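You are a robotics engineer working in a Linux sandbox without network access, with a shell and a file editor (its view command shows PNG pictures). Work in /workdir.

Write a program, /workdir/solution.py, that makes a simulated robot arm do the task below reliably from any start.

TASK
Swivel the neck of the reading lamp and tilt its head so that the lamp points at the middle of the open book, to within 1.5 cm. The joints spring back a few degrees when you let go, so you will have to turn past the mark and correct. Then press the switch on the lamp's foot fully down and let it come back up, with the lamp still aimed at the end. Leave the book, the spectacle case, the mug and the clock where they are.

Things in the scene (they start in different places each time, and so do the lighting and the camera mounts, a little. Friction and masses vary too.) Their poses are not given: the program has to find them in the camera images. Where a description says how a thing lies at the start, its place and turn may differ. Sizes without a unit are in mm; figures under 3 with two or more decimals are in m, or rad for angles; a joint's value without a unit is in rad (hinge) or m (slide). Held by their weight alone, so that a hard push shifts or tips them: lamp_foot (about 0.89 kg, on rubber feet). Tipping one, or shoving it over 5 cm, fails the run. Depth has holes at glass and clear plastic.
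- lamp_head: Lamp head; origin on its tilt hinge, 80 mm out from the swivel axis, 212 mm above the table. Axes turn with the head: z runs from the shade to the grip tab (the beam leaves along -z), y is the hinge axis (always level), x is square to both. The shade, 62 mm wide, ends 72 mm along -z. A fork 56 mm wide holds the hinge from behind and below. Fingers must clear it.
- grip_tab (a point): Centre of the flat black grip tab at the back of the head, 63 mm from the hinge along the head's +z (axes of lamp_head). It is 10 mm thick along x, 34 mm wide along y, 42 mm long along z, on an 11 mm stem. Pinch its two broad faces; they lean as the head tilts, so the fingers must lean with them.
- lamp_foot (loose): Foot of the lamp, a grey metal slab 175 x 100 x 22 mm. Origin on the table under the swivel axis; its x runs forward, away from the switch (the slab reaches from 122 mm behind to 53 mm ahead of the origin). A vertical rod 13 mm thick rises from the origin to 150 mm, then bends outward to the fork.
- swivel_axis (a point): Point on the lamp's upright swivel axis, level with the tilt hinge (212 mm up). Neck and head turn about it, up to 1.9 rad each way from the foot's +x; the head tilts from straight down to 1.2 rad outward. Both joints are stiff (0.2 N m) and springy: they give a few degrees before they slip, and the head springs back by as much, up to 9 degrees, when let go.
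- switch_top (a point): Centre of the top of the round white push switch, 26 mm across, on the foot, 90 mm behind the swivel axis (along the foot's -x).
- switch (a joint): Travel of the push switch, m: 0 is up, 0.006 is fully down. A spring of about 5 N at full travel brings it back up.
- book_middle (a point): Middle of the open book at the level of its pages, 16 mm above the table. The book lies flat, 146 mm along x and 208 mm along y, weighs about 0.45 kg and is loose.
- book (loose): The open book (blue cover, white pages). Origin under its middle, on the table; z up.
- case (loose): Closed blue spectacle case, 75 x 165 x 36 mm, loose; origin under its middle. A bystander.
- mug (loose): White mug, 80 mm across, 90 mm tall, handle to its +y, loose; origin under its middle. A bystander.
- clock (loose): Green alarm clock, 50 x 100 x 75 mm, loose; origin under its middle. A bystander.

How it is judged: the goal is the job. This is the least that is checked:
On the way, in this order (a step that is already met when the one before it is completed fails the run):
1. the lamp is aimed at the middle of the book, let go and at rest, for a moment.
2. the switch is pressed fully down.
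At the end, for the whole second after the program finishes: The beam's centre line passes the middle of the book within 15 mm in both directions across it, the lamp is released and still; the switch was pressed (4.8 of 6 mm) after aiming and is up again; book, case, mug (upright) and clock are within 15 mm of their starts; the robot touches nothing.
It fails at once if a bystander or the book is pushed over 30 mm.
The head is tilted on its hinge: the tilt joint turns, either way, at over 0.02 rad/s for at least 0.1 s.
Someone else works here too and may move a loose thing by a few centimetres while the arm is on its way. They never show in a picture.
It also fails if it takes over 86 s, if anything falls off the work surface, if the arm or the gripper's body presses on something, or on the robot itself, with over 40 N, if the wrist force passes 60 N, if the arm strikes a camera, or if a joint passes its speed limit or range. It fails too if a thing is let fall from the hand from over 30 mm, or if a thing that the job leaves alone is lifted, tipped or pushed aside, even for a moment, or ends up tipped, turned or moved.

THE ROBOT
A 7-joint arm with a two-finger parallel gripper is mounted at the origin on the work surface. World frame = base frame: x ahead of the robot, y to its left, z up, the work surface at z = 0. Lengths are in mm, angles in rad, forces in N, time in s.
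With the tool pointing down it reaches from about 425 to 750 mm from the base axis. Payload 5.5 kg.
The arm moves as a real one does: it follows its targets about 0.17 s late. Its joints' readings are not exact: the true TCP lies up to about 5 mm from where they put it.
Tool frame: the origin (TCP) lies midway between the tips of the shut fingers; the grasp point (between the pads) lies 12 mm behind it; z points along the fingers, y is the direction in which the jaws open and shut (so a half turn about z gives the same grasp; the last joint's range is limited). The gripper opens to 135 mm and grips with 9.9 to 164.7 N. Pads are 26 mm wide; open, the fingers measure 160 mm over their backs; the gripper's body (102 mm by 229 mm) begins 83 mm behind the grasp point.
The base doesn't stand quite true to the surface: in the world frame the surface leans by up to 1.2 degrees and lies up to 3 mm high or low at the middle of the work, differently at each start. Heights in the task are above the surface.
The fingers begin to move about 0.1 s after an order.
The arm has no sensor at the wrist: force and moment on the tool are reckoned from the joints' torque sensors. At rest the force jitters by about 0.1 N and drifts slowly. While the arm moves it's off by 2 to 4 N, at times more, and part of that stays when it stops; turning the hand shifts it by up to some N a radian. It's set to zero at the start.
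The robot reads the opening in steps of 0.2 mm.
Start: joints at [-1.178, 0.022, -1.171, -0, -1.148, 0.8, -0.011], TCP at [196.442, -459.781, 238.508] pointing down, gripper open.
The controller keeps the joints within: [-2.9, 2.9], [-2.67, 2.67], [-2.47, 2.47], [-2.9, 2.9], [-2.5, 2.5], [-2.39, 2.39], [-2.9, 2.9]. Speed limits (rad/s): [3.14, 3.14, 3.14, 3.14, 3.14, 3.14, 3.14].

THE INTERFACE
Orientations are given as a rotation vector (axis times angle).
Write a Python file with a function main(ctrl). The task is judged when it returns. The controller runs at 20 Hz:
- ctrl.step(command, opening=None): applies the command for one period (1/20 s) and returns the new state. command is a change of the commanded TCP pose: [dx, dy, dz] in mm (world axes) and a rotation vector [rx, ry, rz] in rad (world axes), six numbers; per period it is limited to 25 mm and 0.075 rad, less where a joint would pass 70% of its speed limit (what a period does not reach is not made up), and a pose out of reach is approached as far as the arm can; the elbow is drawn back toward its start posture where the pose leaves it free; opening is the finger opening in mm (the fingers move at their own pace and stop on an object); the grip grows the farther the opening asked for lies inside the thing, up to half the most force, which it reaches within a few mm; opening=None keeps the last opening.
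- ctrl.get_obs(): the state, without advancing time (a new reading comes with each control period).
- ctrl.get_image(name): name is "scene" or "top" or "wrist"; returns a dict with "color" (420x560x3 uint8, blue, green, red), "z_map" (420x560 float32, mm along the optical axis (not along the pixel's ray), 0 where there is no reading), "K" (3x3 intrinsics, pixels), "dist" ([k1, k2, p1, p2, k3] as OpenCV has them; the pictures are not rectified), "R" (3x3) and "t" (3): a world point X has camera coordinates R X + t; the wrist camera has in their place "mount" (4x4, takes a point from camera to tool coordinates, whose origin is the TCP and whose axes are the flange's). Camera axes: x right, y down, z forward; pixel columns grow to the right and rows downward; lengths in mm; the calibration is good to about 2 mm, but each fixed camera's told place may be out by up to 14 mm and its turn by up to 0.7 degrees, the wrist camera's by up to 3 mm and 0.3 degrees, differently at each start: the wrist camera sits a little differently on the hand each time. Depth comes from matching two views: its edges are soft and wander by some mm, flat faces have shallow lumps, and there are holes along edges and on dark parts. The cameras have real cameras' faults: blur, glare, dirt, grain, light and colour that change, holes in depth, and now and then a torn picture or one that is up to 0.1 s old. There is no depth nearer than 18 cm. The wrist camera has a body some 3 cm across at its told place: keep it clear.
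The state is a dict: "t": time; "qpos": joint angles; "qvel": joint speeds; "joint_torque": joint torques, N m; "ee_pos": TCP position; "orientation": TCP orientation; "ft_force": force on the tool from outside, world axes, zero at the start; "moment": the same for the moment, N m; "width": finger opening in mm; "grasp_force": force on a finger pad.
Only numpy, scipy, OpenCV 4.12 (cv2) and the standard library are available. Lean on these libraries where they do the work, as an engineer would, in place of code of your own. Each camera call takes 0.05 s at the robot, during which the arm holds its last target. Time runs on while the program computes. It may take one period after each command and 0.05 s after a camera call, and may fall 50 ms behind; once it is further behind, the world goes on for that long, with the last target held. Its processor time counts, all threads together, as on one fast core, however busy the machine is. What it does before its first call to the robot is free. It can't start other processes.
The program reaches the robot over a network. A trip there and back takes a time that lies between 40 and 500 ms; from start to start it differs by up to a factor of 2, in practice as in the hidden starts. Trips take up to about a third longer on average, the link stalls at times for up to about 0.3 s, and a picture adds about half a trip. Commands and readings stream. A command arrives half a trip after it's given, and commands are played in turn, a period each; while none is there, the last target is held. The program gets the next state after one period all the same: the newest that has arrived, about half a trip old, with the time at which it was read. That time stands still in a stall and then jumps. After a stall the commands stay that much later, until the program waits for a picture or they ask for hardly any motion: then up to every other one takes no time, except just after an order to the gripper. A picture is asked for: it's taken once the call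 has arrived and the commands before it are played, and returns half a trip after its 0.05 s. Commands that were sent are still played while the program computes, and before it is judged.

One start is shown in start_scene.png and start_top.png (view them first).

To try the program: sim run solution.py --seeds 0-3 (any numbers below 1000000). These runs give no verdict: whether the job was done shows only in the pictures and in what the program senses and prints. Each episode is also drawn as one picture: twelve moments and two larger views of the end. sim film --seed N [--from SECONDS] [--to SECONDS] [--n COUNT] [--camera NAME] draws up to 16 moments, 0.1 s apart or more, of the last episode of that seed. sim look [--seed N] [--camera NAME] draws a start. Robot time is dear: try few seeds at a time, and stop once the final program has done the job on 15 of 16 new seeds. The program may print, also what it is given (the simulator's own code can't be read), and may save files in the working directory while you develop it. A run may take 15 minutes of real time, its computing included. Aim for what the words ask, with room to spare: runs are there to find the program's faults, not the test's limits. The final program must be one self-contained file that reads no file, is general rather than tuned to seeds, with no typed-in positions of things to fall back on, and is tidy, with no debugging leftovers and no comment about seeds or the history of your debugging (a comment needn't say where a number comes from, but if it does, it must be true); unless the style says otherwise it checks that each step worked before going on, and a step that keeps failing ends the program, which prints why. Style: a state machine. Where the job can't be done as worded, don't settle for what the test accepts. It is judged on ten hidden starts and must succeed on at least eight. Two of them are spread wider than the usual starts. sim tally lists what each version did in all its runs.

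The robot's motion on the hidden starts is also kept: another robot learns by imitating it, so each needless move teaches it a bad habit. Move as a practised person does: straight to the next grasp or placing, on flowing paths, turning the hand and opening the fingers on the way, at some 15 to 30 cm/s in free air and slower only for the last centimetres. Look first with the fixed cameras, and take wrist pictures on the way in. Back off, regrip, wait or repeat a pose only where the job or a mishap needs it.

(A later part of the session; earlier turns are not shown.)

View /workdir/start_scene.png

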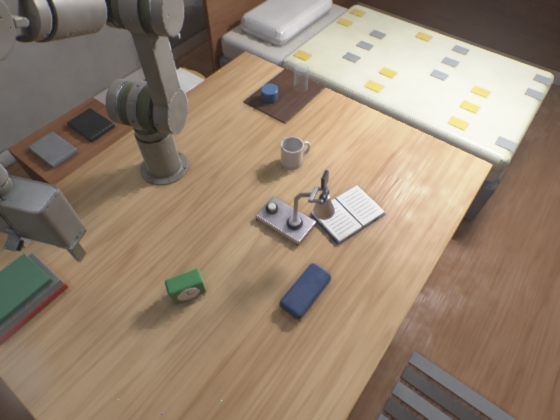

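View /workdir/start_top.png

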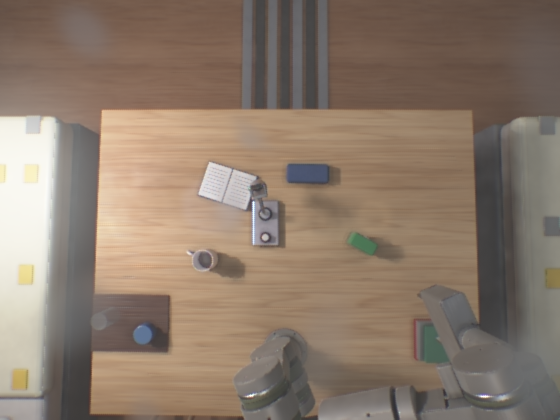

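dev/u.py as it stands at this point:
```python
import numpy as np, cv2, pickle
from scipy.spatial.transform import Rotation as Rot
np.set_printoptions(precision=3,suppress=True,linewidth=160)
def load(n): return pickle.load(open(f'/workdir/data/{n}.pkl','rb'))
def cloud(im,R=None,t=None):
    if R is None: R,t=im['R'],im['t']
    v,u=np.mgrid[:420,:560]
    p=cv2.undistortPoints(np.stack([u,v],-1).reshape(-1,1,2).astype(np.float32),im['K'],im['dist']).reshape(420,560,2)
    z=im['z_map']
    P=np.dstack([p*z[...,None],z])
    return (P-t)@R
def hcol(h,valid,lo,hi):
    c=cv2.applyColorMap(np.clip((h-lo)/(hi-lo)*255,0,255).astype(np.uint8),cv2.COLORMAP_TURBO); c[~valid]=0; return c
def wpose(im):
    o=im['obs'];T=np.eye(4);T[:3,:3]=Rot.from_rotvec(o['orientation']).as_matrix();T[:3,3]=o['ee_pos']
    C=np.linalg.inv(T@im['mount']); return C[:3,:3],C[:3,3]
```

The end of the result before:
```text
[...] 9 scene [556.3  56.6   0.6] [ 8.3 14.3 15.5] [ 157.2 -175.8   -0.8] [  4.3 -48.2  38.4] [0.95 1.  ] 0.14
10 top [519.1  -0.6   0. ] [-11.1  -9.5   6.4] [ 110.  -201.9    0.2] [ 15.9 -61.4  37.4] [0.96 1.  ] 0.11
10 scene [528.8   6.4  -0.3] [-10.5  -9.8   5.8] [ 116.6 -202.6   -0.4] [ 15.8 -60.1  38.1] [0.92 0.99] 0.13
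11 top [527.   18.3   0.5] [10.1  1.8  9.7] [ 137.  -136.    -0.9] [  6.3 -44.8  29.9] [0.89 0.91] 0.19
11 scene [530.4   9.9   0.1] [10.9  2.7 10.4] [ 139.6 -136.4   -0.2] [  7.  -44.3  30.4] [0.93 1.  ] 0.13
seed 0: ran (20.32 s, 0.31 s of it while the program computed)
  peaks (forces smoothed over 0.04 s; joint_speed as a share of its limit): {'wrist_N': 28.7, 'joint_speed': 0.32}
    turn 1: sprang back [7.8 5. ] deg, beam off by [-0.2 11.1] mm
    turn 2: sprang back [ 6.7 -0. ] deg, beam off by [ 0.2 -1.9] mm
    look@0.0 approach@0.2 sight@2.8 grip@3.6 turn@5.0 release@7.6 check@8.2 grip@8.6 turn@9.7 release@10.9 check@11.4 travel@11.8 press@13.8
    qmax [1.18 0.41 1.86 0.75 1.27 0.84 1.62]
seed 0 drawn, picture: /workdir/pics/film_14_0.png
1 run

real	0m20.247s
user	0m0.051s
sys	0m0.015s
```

```bash
cd /workdir/dev; cat > tr.py <<'E'
import sys
from u import *
L=load('r'+sys.argv[1]);want=sys.argv[2].split(',');k=int(sys.argv[3]) if len(sys.argv)>3 else 1
m=L['marks']+[('end',len(L['steps']))]
for a,b in zip(m,m[1:]):
    if a[0] in want:
        print('--',a[0],a[2]);c=a[5][:3,3].copy()
        for i,(d,o,s) in enumerate(L['steps'][a[1]:b[1]]):
            c+=d[:3]
            if i%k==0: print('%.2f'%s['t'],c.round(1),(s['ee_pos']-c).round(2),'F',s['ft_force'].round(1),'M',s['moment'].round(2),o,'w%.1f g%.1f'%(s['width'],s['grasp_force']),'qv%.3f'%abs(s['qvel']).max())
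E
python3 tr.py 0 grip,turn,release,check 2; python3 tr.py 0 press 2
```

View /workdir/pics/film_14_0.png

```text
-- grip 3.5917
3.65 [559.9 -28.4 343. ] [0.19 0.02 0.05] F [ 0.9 -0.6  1.3] M [-0.03  0.32 -0.  ] None w53.9 g0.0 qv0.002
3.76 [559.  -29.  340.3] [1.16 0.64 2.7 ] F [ 0.8 -0.5  1.2] M [-0.02  0.33  0.01] None w53.9 g0.0 qv0.002
3.86 [558.6 -30.2 331.6] [ 1.6   1.78 10.93] F [ 0.7 -0.8  2. ] M [-0.08  0.31  0.01] None w53.9 g0.0 qv0.027
3.96 [560.6 -31.  318.2] [-0.17  2.59 20.73] F [ 0.6 -0.4  2.9] M [ 0.    0.32 -0.  ] None w53.9 g0.0 qv0.122
4.06 [563.9 -31.5 304.1] [-2.97  1.99 27.  ] F [1.2 1.1 2.2] M [0.26 0.27 0.  ] None w53.9 g0.0 qv0.234
4.16 [567.6 -31.8 290. ] [-5.8  -0.34 31.72] F [ 1.5 -0.2  2.3] M [ 0.13  0.17 -0.03] None w53.9 g0.0 qv0.272
4.26 [571.1 -32.  277. ] [-8.02 -0.13 32.98] F [ 2.6 -1.1  2. ] M [-0.11  0.02 -0.03] None w53.9 g0.0 qv0.291
4.35 [573.5 -32.1 268.5] [-9.04  0.32 29.09] F [ 0.2 -1.1 -0. ] M [-0.13  0.41 -0.  ] None w53.9 g0.0 qv0.286
4.46 [574.3 -32.2 265.7] [-5.91  0.05 18.42] F [ 1.8 -0.9  1. ] M [-0.08  0.2  -0.02] None w53.9 g0.0 qv0.242
4.56 [574.3 -32.2 265.5] [-2.77 -0.15  9.4 ] F [ 1.5 -0.7  1.2] M [-0.06  0.26 -0.01] 9.0 w53.9 g0.0 qv0.159
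4.66 [574.3 -32.2 265.5] [-1.04 -0.22  4.26] F [ 0.6 -0.9  1.2] M [-0.08  0.4   0.01] None w53.9 g0.0 qv0.072
4.75 [574.3 -32.2 265.5] [-0.26 -0.24  2.37] F [ 0.7 -0.8  1.5] M [-0.05  0.35 -0.  ] None w50.8 g0.0 qv0.028
4.86 [574.3 -32.2 265.5] [ 0.14 -0.22  1.66] F [ 0.6 -0.8  1.5] M [-0.08  0.39 -0.  ] None w32.0 g0.0 qv0.009
4.96 [574.3 -32.2 265.5] [ 0.27 -0.18  1.44] F [ 0.5 -0.6  1.5] M [-0.05  0.39 -0.  ] None w13.9 g0.0 qv0.004
5.05 [574.3 -32.2 265.5] [ 0.67 -0.19  1.55] F [ 1.7 -1.1  4.5] M [-0.23 -0.02  0.  ] None w9.9 g27.1 qv0.012
-- turn 5.05
5.11 [574.3 -32.2 265.5] [ 0.81 -0.25  1.6 ] F [ 0.5 -1.2  1.8] M [-0.22  0.37 -0.01] None w9.9 g36.4 qv0.001
5.20 [574.1 -31.4 265.4] [ 1.01 -0.96  1.65] F [ 0.6 -1.2  1.6] M [-0.23  0.34 -0.  ] None w9.9 g36.4 qv0.000
5.30 [573.5 -29.3 265.2] [ 1.62 -3.09  1.61] F [ 2.4 -1.3  6.1] M [-0.31 -0.62 -0.02] None w9.9 g36.7 qv0.013
5.40 [572.3 -26.1 264.9] [ 4.56 -6.2   0.56] F [ 5.4 -1.8 13.9] M [-0.51 -1.98 -0.03] None w9.9 g38.0 qv0.147
5.49 [571.  -22.9 264.5] [ 7.23 -8.59  0.14] F [ 4.1 -2.4 15. ] M [-0.57 -1.71 -0.09] None w9.9 g36.6 qv0.304
5.60 [569.4 -19.8 264. ] [ 8.74 -9.47  0.29] F [ 2.2 -1.9 11. ] M [-0.4  -0.72 -0.16] None w9.9 g36.5 qv0.500
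5.70 [567.8 -16.8 263.5] [ 9.35 -9.61  0.43] F [ 2.6 -2.9 11. ] M [-0.62 -0.93 -0.28] None w9.9 g36.5 qv0.600
5.81 [566. -14. 263.] [ 9.63 -9.31  0.67] F [ 2.7 -1.  11.3] M [-0.24 -0.92 -0.3 ] None w9.9 g36.5 qv0.664
5.90 [564.1 -11.3 262.4] [10.13 -9.44  0.92] F [ 3.  -1.7 11.8] M [-0.25 -1.05 -0.31] None w9.9 g36.5 qv0.729
6.01 [562.1  -8.8 261.8] [10.33 -8.92  1.12] F [ 3.1 -0.3 11.6] M [ 0.06 -1.12 -0.29] None w9.9 g36.5 qv0.797
6.09 [560.   -6.5 261.2] [10.93 -9.05  1.42] F [ 3.   0.4 11.2] M [ 0.26 -1.16 -0.27] None w9.9 g36.5 qv0.845
6.21 [557.8  -4.3 260.5] [10.9  -8.33  1.58] F [ 3.6 -0.2 12.8] M [ 0.29 -1.46 -0.3 ] None w9.9 g36.6 qv0.904
6.31 [555.6  -2.3 259.8] [11.15 -8.01  1.81] F [ 3.1  1.1 13.6] M [ 0.65 -1.52 -0.25] None w9.9 g36.8 qv0.947
6.40 [553.3  -0.5 259.1] [11.56 -7.85  2.07] F [ 3.5  0.9 14.9] M [ 0.76 -1.75 -0.26] None w9.9 g37.0 qv0.976
6.49 [551.    1.2 258.3] [11.94 -7.63  2.33] F [ 3.   1.5 16. ] M [ 0.99 -1.83 -0.24] None w9.9 g37.3 qv0.995
6.61 [548.6   2.7 257.5] [12.42 -7.33  2.47] F [ 1.4  2.1 14.3] M [ 1.14 -1.21 -0.14] None w9.9 g36.8 qv0.997
6.71 [546.2   4.1 256.6] [13.88 -8.03  2.47] F [ 0.8  3.8 13.1] M [ 1.59 -0.77 -0.01] None w9.9 g37.6 qv0.987
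6.81 [543.9   5.2 255.8] [13.27 -7.52  3.48] F [-1.9  2.8  8. ] M [0.99 0.53 0.11] None w9.9 g36.1 qv0.968
6.90 [541.9   6.1 255. ] [12.12 -7.05  4.12] F [-1.8  3.2  8.9] M [1.03 0.48 0.12] None w9.9 g36.5 qv0.936
7.00 [541.    6.5 254.7] [10.82 -6.2   3.79] F [-2.2  2.9  8.3] M [0.98 0.54 0.15] None w9.9 g36.6 qv0.869
7.11 [540.8   6.5 254.6] [ 8.82 -4.96  3.09] F [-2.5  2.8  8.7] M [0.97 0.57 0.18] None w9.9 g36.5 qv0.663
7.20 [540.8   6.5 254.6] [ 7.47 -4.3   2.63] F [-2.   3.2  8.5] M [1.01 0.54 0.2 ] None w9.9 g36.5 qv0.403
7.31 [540.8   6.5 254.6] [ 6.61 -4.07  2.36] F [-1.6  2.5  8.3] M [0.92 0.49 0.17] None w9.9 g36.5 qv0.161
7.41 [540.8   6.5 254.6] [ 6.29 -3.98  2.23] F [-1.7  2.6  8.8] M [0.98 0.42 0.18] None w9.9 g36.6 qv0.059
7.51 [540.8   6.5 254.6] [ 6.16 -3.9   2.18] F [-1.4  2.7  8.8] M [0.99 0.34 0.15] None w9.9 g36.6 qv0.021
7.61 [540.8   6.5 254.6] [ 6.11 -3.83  2.14] F [-1.2  2.7  9. ] M [1.03 0.29 0.15] None w9.9 g36.6 qv0.007
-- release 7.6083
7.66 [540.8   6.5 254.6] [ 6.09 -3.8   2.12] F [-1.1  2.8  9. ] M [1.04 0.27 0.13] 54.0 w9.9 g36.6 qv0.004
7.76 [540.8   6.5 254.6] [ 6.04 -3.72  2.09] F [-0.9  2.8  9.2] M [1.06 0.2  0.13] None w9.9 g36.6 qv0.003
7.86 [540.8   6.5 254.6] [ 5.99 -3.74  1.99] F [0.  0.7 4.6] M [-0.28  0.44  0.06] None w13.3 g1.2 qv0.038
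7.95 [540.8   6.5 254.6] [ 5.62 -3.6   1.63] F [ 0.6 -0.8  1.7] M [-0.8   0.77 -0.06] None w28.5 g0.0 qv0.027
8.05 [540.8   6.5 254.6] [ 3.31 -1.64  0.89] F [-0.4 -0.   1.8] M [-0.76  0.83  0.04] None w47.7 g0.0 qv0.028
8.15 [540.8   6.5 254.6] [ 2.23 -0.71  0.47] F [-0.3 -0.3  1.9] M [-0.77  0.81  0.02] None w53.3 g0.0 qv0.012
-- check 8.15
8.19 [540.8   6.5 254.6] [ 1.93 -0.45  0.35] F [-0.3 -0.4  1.9] M [-0.82  0.82  0.01] None w53.7 g0.0 qv0.011
-- grip 8.55
8.59 [541.8   7.  254.6] [-0.3   0.2  -0.11] F [-0.8 -0.7  2.3] M [-0.83  0.88  0.03] None w53.9 g0.0 qv0.002
8.70 [543.6   6.3 255.4] [-2.19  1.01 -0.98] F [-0.8 -0.8  2.3] M [-0.83  0.89  0.03] None w53.9 g0.0 qv0.001
8.79 [547.3   4.7 257.3] [-5.92  2.6  -2.88] F [-0.6 -0.5  2.6] M [-0.79  0.85  0.05] None w53.9 g0.0 qv0.006
8.90 [549.1   3.6 258.9] [-9.13  3.54 -6.21] F [-1.4 -0.9  2.2] M [-0.79  0.94  0.05] None w53.9 g0.0 qv0.305
9.00 [549.1   3.2 259.6] [-10.64   5.75  -8.96] F [-2.6 -0.9  2.2] M [-0.85  1.1   0.14] None w53.9 g0.0 qv0.576
9.10 [548.9   3.1 259.9] [-8.37  4.28 -9.03] F [-2.7 -0.4  1.4] M [-0.77  1.24  0.16] None w53.9 g0.0 qv0.679
9.19 [548.9   3.  259.9] [-7.76  2.89 -8.66] F [-2.4  0.3  1.9] M [-0.6   1.14  0.16] 9.0 w53.9 g0.0 qv0.519
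9.29 [548.9   3.  259.9] [-7.68  2.03 -8.25] F [-2.5  0.8  1.5] M [-0.51  1.17  0.17] None w53.9 g0.0 qv0.264
9.39 [548.9   3.  259.9] [-5.63  1.03 -6.26] F [-2.4  1.   0.5] M [-0.49  1.21  0.17] None w49.7 g0.0 qv0.107
9.45 [548.9   3.  259.9] [-4.16  0.52 -4.67] F [-2.8  0.5  0.4] M [-0.58  1.33  0.18] None w40.0 g0.0 qv0.061
9.60 [548.9   3.  259.9] [-2.06  0.04 -1.92] F [-2.3  0.4  1.8] M [-0.41  0.99  0.17] None w13.3 g0.8 qv0.019
9.69 [548.9   3.  259.9] [-0.94 -0.15 -0.52] F [-0.8  1.3  5.1] M [0.29 0.21 0.18] None w9.9 g33.0 qv0.016
-- turn 9.6917
9.75 [548.9   3.1 259.9] [-0.7  -0.13 -0.14] F [-1.9  1.   2.4] M [-0.02  0.8   0.24] None w9.9 g37.7 qv0.006
9.85 [548.6   3.5 259.9] [-0.4  -0.33 -0.01] F [-1.9  0.6  1.4] M [-0.28  1.03  0.2 ] None w9.9 g37.4 qv0.002
9.93 [547.6   4.7 259.9] [ 0.49 -1.69 -0.11] F [-1.6  0.6  2.8] M [-0.05  0.74  0.2 ] None w9.9 g39.0 qv0.012
10.04 [546.1   6.5 259.9] [ 2.24 -3.81  0.47] F [-3.   1.5 -0.2] M [-0.22  1.45  0.31] None w9.9 g33.9 qv0.096
10.12 [544.4   8.2 260. ] [ 4.52 -6.25  1.18] F [-2.3  2.9 -2. ] M [-0.18  1.76  0.27] None w9.9 g36.4 qv0.263
10.24 [543.3   9.3 260. ] [ 4.64 -7.06  1.1 ] F [-0.3  3.1  3.1] M [0.58 0.63 0.14] None w9.9 g36.6 qv0.413
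10.34 [543.    9.6 260. ] [ 3.75 -5.5   1.02] F [-0.3  1.9  3.5] M [ 0.34  0.54 -0.01] None w9.9 g36.9 qv0.433
10.45 [542.9   9.6 260. ] [ 2.53 -4.01  0.96] F [-0.2  2.4  3.7] M [ 0.42  0.46 -0.03] None w9.9 g37.0 qv0.313
10.55 [542.9   9.6 260. ] [ 1.5  -2.76  0.87] F [-0.3  1.9  4.2] M [ 0.31  0.38 -0.06] None w9.9 g36.6 qv0.170
10.65 [542.9   9.6 260. ] [ 0.95 -1.87  0.71] F [0.4 1.  4.7] M [ 0.1   0.14 -0.17] None w9.9 g36.5 qv0.068
10.75 [542.9   9.6 260. ] [ 0.76 -1.65  0.58] F [0.5 1.  5.6] M [ 0.18 -0.02 -0.18] None w9.9 g36.6 qv0.025
10.85 [542.9   9.6 260. ] [ 0.66 -1.57  0.51] F [0.7 1.1 6.4] M [ 0.25 -0.18 -0.19] None w9.9 g36.7 qv0.012
-- release 10.9
10.95 [542.9   9.6 260. ] [ 0.6  -1.52  0.44] F [0.9 1.2 6.7] M [ 0.31 -0.29 -0.2 ] 54.0 w9.9 g36.7 qv0.005
11.03 [542.9   9.6 260. ] [ 0.57 -1.48  0.4 ] F [1.  1.2 7. ] M [ 0.35 -0.36 -0.2 ] None w9.9 g36.8 qv0.004
11.14 [542.9   9.6 260. ] [ 0.43 -1.49  0.24] F [-2.6 -0.1  0.7] M [-0.74  1.04  0.14] None w11.3 g0.3 qv0.011
11.25 [542.9   9.6 260. ] [ 0.08 -1.38  0.06] F [-1.8 -0.7  1.8] M [-0.8   0.96  0.09] None w28.5 g0.0 qv0.002
11.35 [542.9   9.6 260. ] [ 0.08 -1.42  0.02] F [-1.9 -0.6  1.7] M [-0.82  0.98  0.1 ] None w47.7 g0.0 qv0.001
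11.45 [542.9   9.6 260. ] [ 0.05 -1.4   0.01] F [-1.3 -1.   1.9] M [-0.85  0.92  0.04] None w53.3 g0.0 qv0.011
-- check 11.45
11.50 [542.9   9.6 260. ] [-0.29 -1.14 -0.09] F [-2.  -0.6  1.6] M [-0.81  1.    0.09] None w53.7 g0.0 qv0.016
-- press 13.825
13.88 [425.6  -2.1  53.6] [-0.74  0.07 11.75] F [-4.4  0.6  0.6] M [ 0.01  0.94 -0.2 ] None w0.4 g0.0 qv0.155
13.97 [425.6  -2.1  53.6] [-0.51  0.05  5.41] F [-5.5 -0.1  0.9] M [-0.08  1.13 -0.22] None w0.4 g0.0 qv0.079
14.07 [425.6  -2.1  53.6] [-0.29  0.21  2.34] F [-5.   0.1  0.8] M [-0.04  1.04 -0.22] None w0.4 g0.0 qv0.033
14.18 [425.6  -2.1  53.6] [-0.04  0.28  1.11] F [-4.9 -0.   1.1] M [-0.07  1.03 -0.23] None w0.4 g0.0 qv0.015
14.28 [425.6  -2.1  53.6] [0.09 0.27 0.64] F [-5.1 -0.1  1.2] M [-0.07  1.05 -0.22] None w0.4 g0.0 qv0.008
14.37 [425.6  -2.1  53.4] [0.14 0.24 0.6 ] F [-5.1 -0.1  1.2] M [-0.07  1.05 -0.22] None w0.4 g0.0 qv0.005
14.47 [425.6  -2.1  53. ] [0.19 0.2  0.84] F [-5.1 -0.3  1.3] M [-0.1   1.04 -0.2 ] None w0.4 g0.0 qv0.005
14.57 [425.6  -2.1  52.6] [0.24 0.17 1.04] F [-5.1 -0.4  1.2] M [-0.11  1.05 -0.23] None w0.4 g0.0 qv0.006
14.67 [425.6  -2.1  52.2] [0.19 0.15 1.16] F [-4.9 -0.3  1. ] M [-0.08  1.03 -0.22] None w0.4 g0.0 qv0.008
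14.77 [425.6  -2.1  51.8] [0.11 0.14 1.2 ] F [-4.9 -0.3  0.9] M [-0.08  1.01 -0.21] None w0.4 g0.0 qv0.009
14.87 [425.6  -2.1  51.4] [0.02 0.12 1.22] F [-4.8 -0.4  1. ] M [-0.11  1.   -0.2 ] None w0.4 g0.0 qv0.007
14.97 [425.6  -2.1  51. ] [-0.09  0.12  1.22] F [-4.6 -0.4  0.9] M [-0.11  0.97 -0.21] None w0.4 g0.0 qv0.008
15.07 [425.6  -2.1  50.6] [0.52 0.11 1.33] F [-4.8 -0.6  0.9] M [-0.15  1.   -0.21] None w0.4 g0.0 qv0.013
15.16 [425.6  -2.1  50.2] [0.56 0.1  1.42] F [-5.2 -0.8  0.9] M [-0.16  1.07 -0.21] None w0.4 g0.0 qv0.009
15.28 [425.6  -2.1  49.8] [0.41 0.11 1.38] F [-4.9 -0.9  1.1] M [-0.2   1.02 -0.2 ] None w0.4 g0.0 qv0.008
15.37 [425.6  -2.1  49.4] [0.31 0.11 1.44] F [-4.9 -0.9  1. ] M [-0.21  0.99 -0.2 ] None w0.4 g0.0 qv0.009
15.46 [425.6  -2.1  49. ] [0.21 0.11 1.51] F [-4.9 -0.9  1. ] M [-0.2   1.02 -0.2 ] None w0.4 g0.0 qv0.008
15.56 [425.6  -2.1  48.6] [0.21 0.1  1.35] F [-4.7 -1.3  0.8] M [-0.25  0.99 -0.19] None w0.4 g0.0 qv0.026
15.67 [425.6  -2.1  48.2] [0.45 0.1  1.11] F [-4.3 -1.1  0.6] M [-0.2   0.91 -0.17] None w0.4 g0.0 qv0.009
15.77 [425.6  -2.1  47.8] [0.28 0.09 1.1 ] F [-4.1 -0.9  0.7] M [-0.17  0.86 -0.17] None w0.4 g0.0 qv0.008
15.87 [425.6  -2.1  47.4] [0.17 0.09 1.14] F [-4.3 -0.7  0.9] M [-0.16  0.91 -0.17] None w0.4 g0.0 qv0.007
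15.97 [425.6  -2.   47. ] [0.16 0.08 1.25] F [-4.1 -0.4  2.1] M [-0.1   0.85 -0.18] None w0.4 g0.7 qv0.007
16.07 [425.6  -2.   46.6] [0.25 0.08 1.26] F [-5.3 -0.4  2.4] M [-0.08  1.15 -0.18] None w0.4 g0.8 qv0.010
16.16 [425.6  -2.   46.2] [0.19 0.07 1.35] F [-4.7 -0.3  2.5] M [-0.07  0.98 -0.16] None w0.4 g0.9 qv0.007
16.27 [425.6  -2.   45.8] [0.24 0.07 1.34] F [-5.5 -0.3  3. ] M [-0.06  1.19 -0.18] None w0.4 g1.0 qv0.008
16.36 [425.6  -2.   45.4] [0.23 0.07 1.47] F [-5.6 -0.3  3.3] M [-0.07  1.2  -0.19] None w0.4 g1.1 qv0.007
16.40 [425.6  -2.   45. ] [0.22 0.06 1.75] F [-5.5 -0.4  3.2] M [-0.08  1.15 -0.19] None w0.4 g1.1 qv0.007
16.57 [425.6  -2.   44.6] [0.22 0.06 1.12] F [-5.1 -0.   3.5] M [-0.01  1.1  -0.18] None w0.4 g1.4 qv0.009
16.67 [425.6  -2.   44.2] [0.26 0.05 1.24] F [-6.   0.2  3.8] M [ 0.06  1.33 -0.18] None w0.4 g1.5 qv0.010
16.77 [425.6  -2.   43.8] [0.24 0.05 1.29] F [-5.7  0.2  3.8] M [ 0.07  1.24 -0.18] None w0.4 g1.6 qv0.006
16.87 [425.6  -2.   43.4] [0.22 0.05 1.42] F [-5.2  0.2  4. ] M [ 0.07  1.11 -0.16] None w0.4 g1.7 qv0.006
16.98 [425.6  -2.   43. ] [0.26 0.04 1.46] F [-5.9  0.   4.3] M [ 0.05  1.34 -0.17] None w0.4 g1.8 qv0.019
17.07 [425.6  -2.   42.6] [0.23 0.04 1.4 ] F [-5.4  0.3  4.8] M [ 0.07  1.17 -0.16] None w0.4 g1.9 qv0.009
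17.18 [425.6  -2.   42.2] [0.27 0.09 1.42] F [-6.3 -0.6  4.9] M [-0.2   1.42 -0.18] None w0.4 g2.0 qv0.008
17.27 [425.6  -2.   41.8] [0.24 0.19 1.44] F [-5.6 -3.   4.9] M [-0.74  1.22 -0.19] None w0.4 g2.1 qv0.008
17.38 [425.6  -2.   41.4] [0.21 0.19 1.49] F [-5.  -3.2  5.2] M [-0.77  1.07 -0.21] None w0.4 g2.2 qv0.008
17.47 [425.6  -2.   41. ] [0.25 0.18 1.46] F [-6.3 -3.6  5.3] M [-0.84  1.37 -0.2 ] None w0.4 g2.4 qv0.010
17.56 [425.6  -2.   40.6] [0.23 0.17 1.58] F [-6.6 -3.9  8.3] M [-0.88  1.4  -0.2 ] None w0.4 g4.1 qv0.004
17.68 [425.6  -2.   40.2] [0.27 0.17 1.81] F [-9.2 -3.9 13.5] M [-0.89  2.01 -0.22] None w0.4 g6.8 qv0.004
17.76 [425.6  -2.   40.2] [0.28 0.16 1.72] F [-10.2  -3.6  17. ] M [-0.85  2.21 -0.22] None w0.4 g8.4 qv0.003
17.88 [425.6  -2.   40.2] [0.28 0.16 1.58] F [-11.4  -3.5  21.6] M [-0.8   2.47 -0.24] None w0.4 g10.8 qv0.003
17.98 [425.6  -2.   40.2] [0.29 0.16 1.5 ] F [-12.2  -3.4  24.6] M [-0.81  2.65 -0.24] None w0.4 g12.2 qv0.002
18.05 [425.6  -2.   40.2] [0.29 0.16 1.48] F [-12.5  -3.4  25.6] M [-0.81  2.73 -0.23] None w0.4 g12.7 qv0.001
18.17 [425.6  -2.   40.2] [0.3  0.16 1.45] F [-12.9  -3.3  26.4] M [-0.8   2.81 -0.23] None w0.4 g13.1 qv0.001
18.27 [425.6  -2.   40.2] [0.3  0.16 1.44] F [-13.2  -3.3  26.8] M [-0.81  2.9  -0.23] None w0.4 g13.3 qv0.001
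18.36 [425.6  -2.   41.3] [0.31 0.18 0.36] F [-13.4  -3.4  27.2] M [-0.82  2.94 -0.22] None w0.4 g13.5 qv0.000
18.38 [425.6  -2.1  47.1] [ 0.31  0.25 -5.51] F [-13.4  -3.3  27.2] M [-0.81  2.95 -0.24] None w0.4 g13.5 qv0.000
18.55 [425.6  -2.2  58.9] [  0.33   0.41 -17.27] F [-13.5  -3.4  27.4] M [-0.83  2.98 -0.23] None w0.4 g13.6 qv0.001
18.68 [425.6  -2.4  70.7] [  0.34   0.56 -29.02] F [-13.5  -3.4  27.4] M [-0.82  2.98 -0.22] None w0.4 g13.6 qv0.000
18.76 [425.6  -2.4  76.5] [  0.95   0.67 -33.8 ] F [-9.7 -1.2  2.4] M [-0.19  2.14 -0.21] None w0.4 g2.3 qv0.076
18.87 [425.6  -2.4  77.6] [  1.61   0.68 -27.25] F [-3.5 -1.5 -3.2] M [-0.18  0.77 -0.14] None w0.4 g0.0 qv0.199
```

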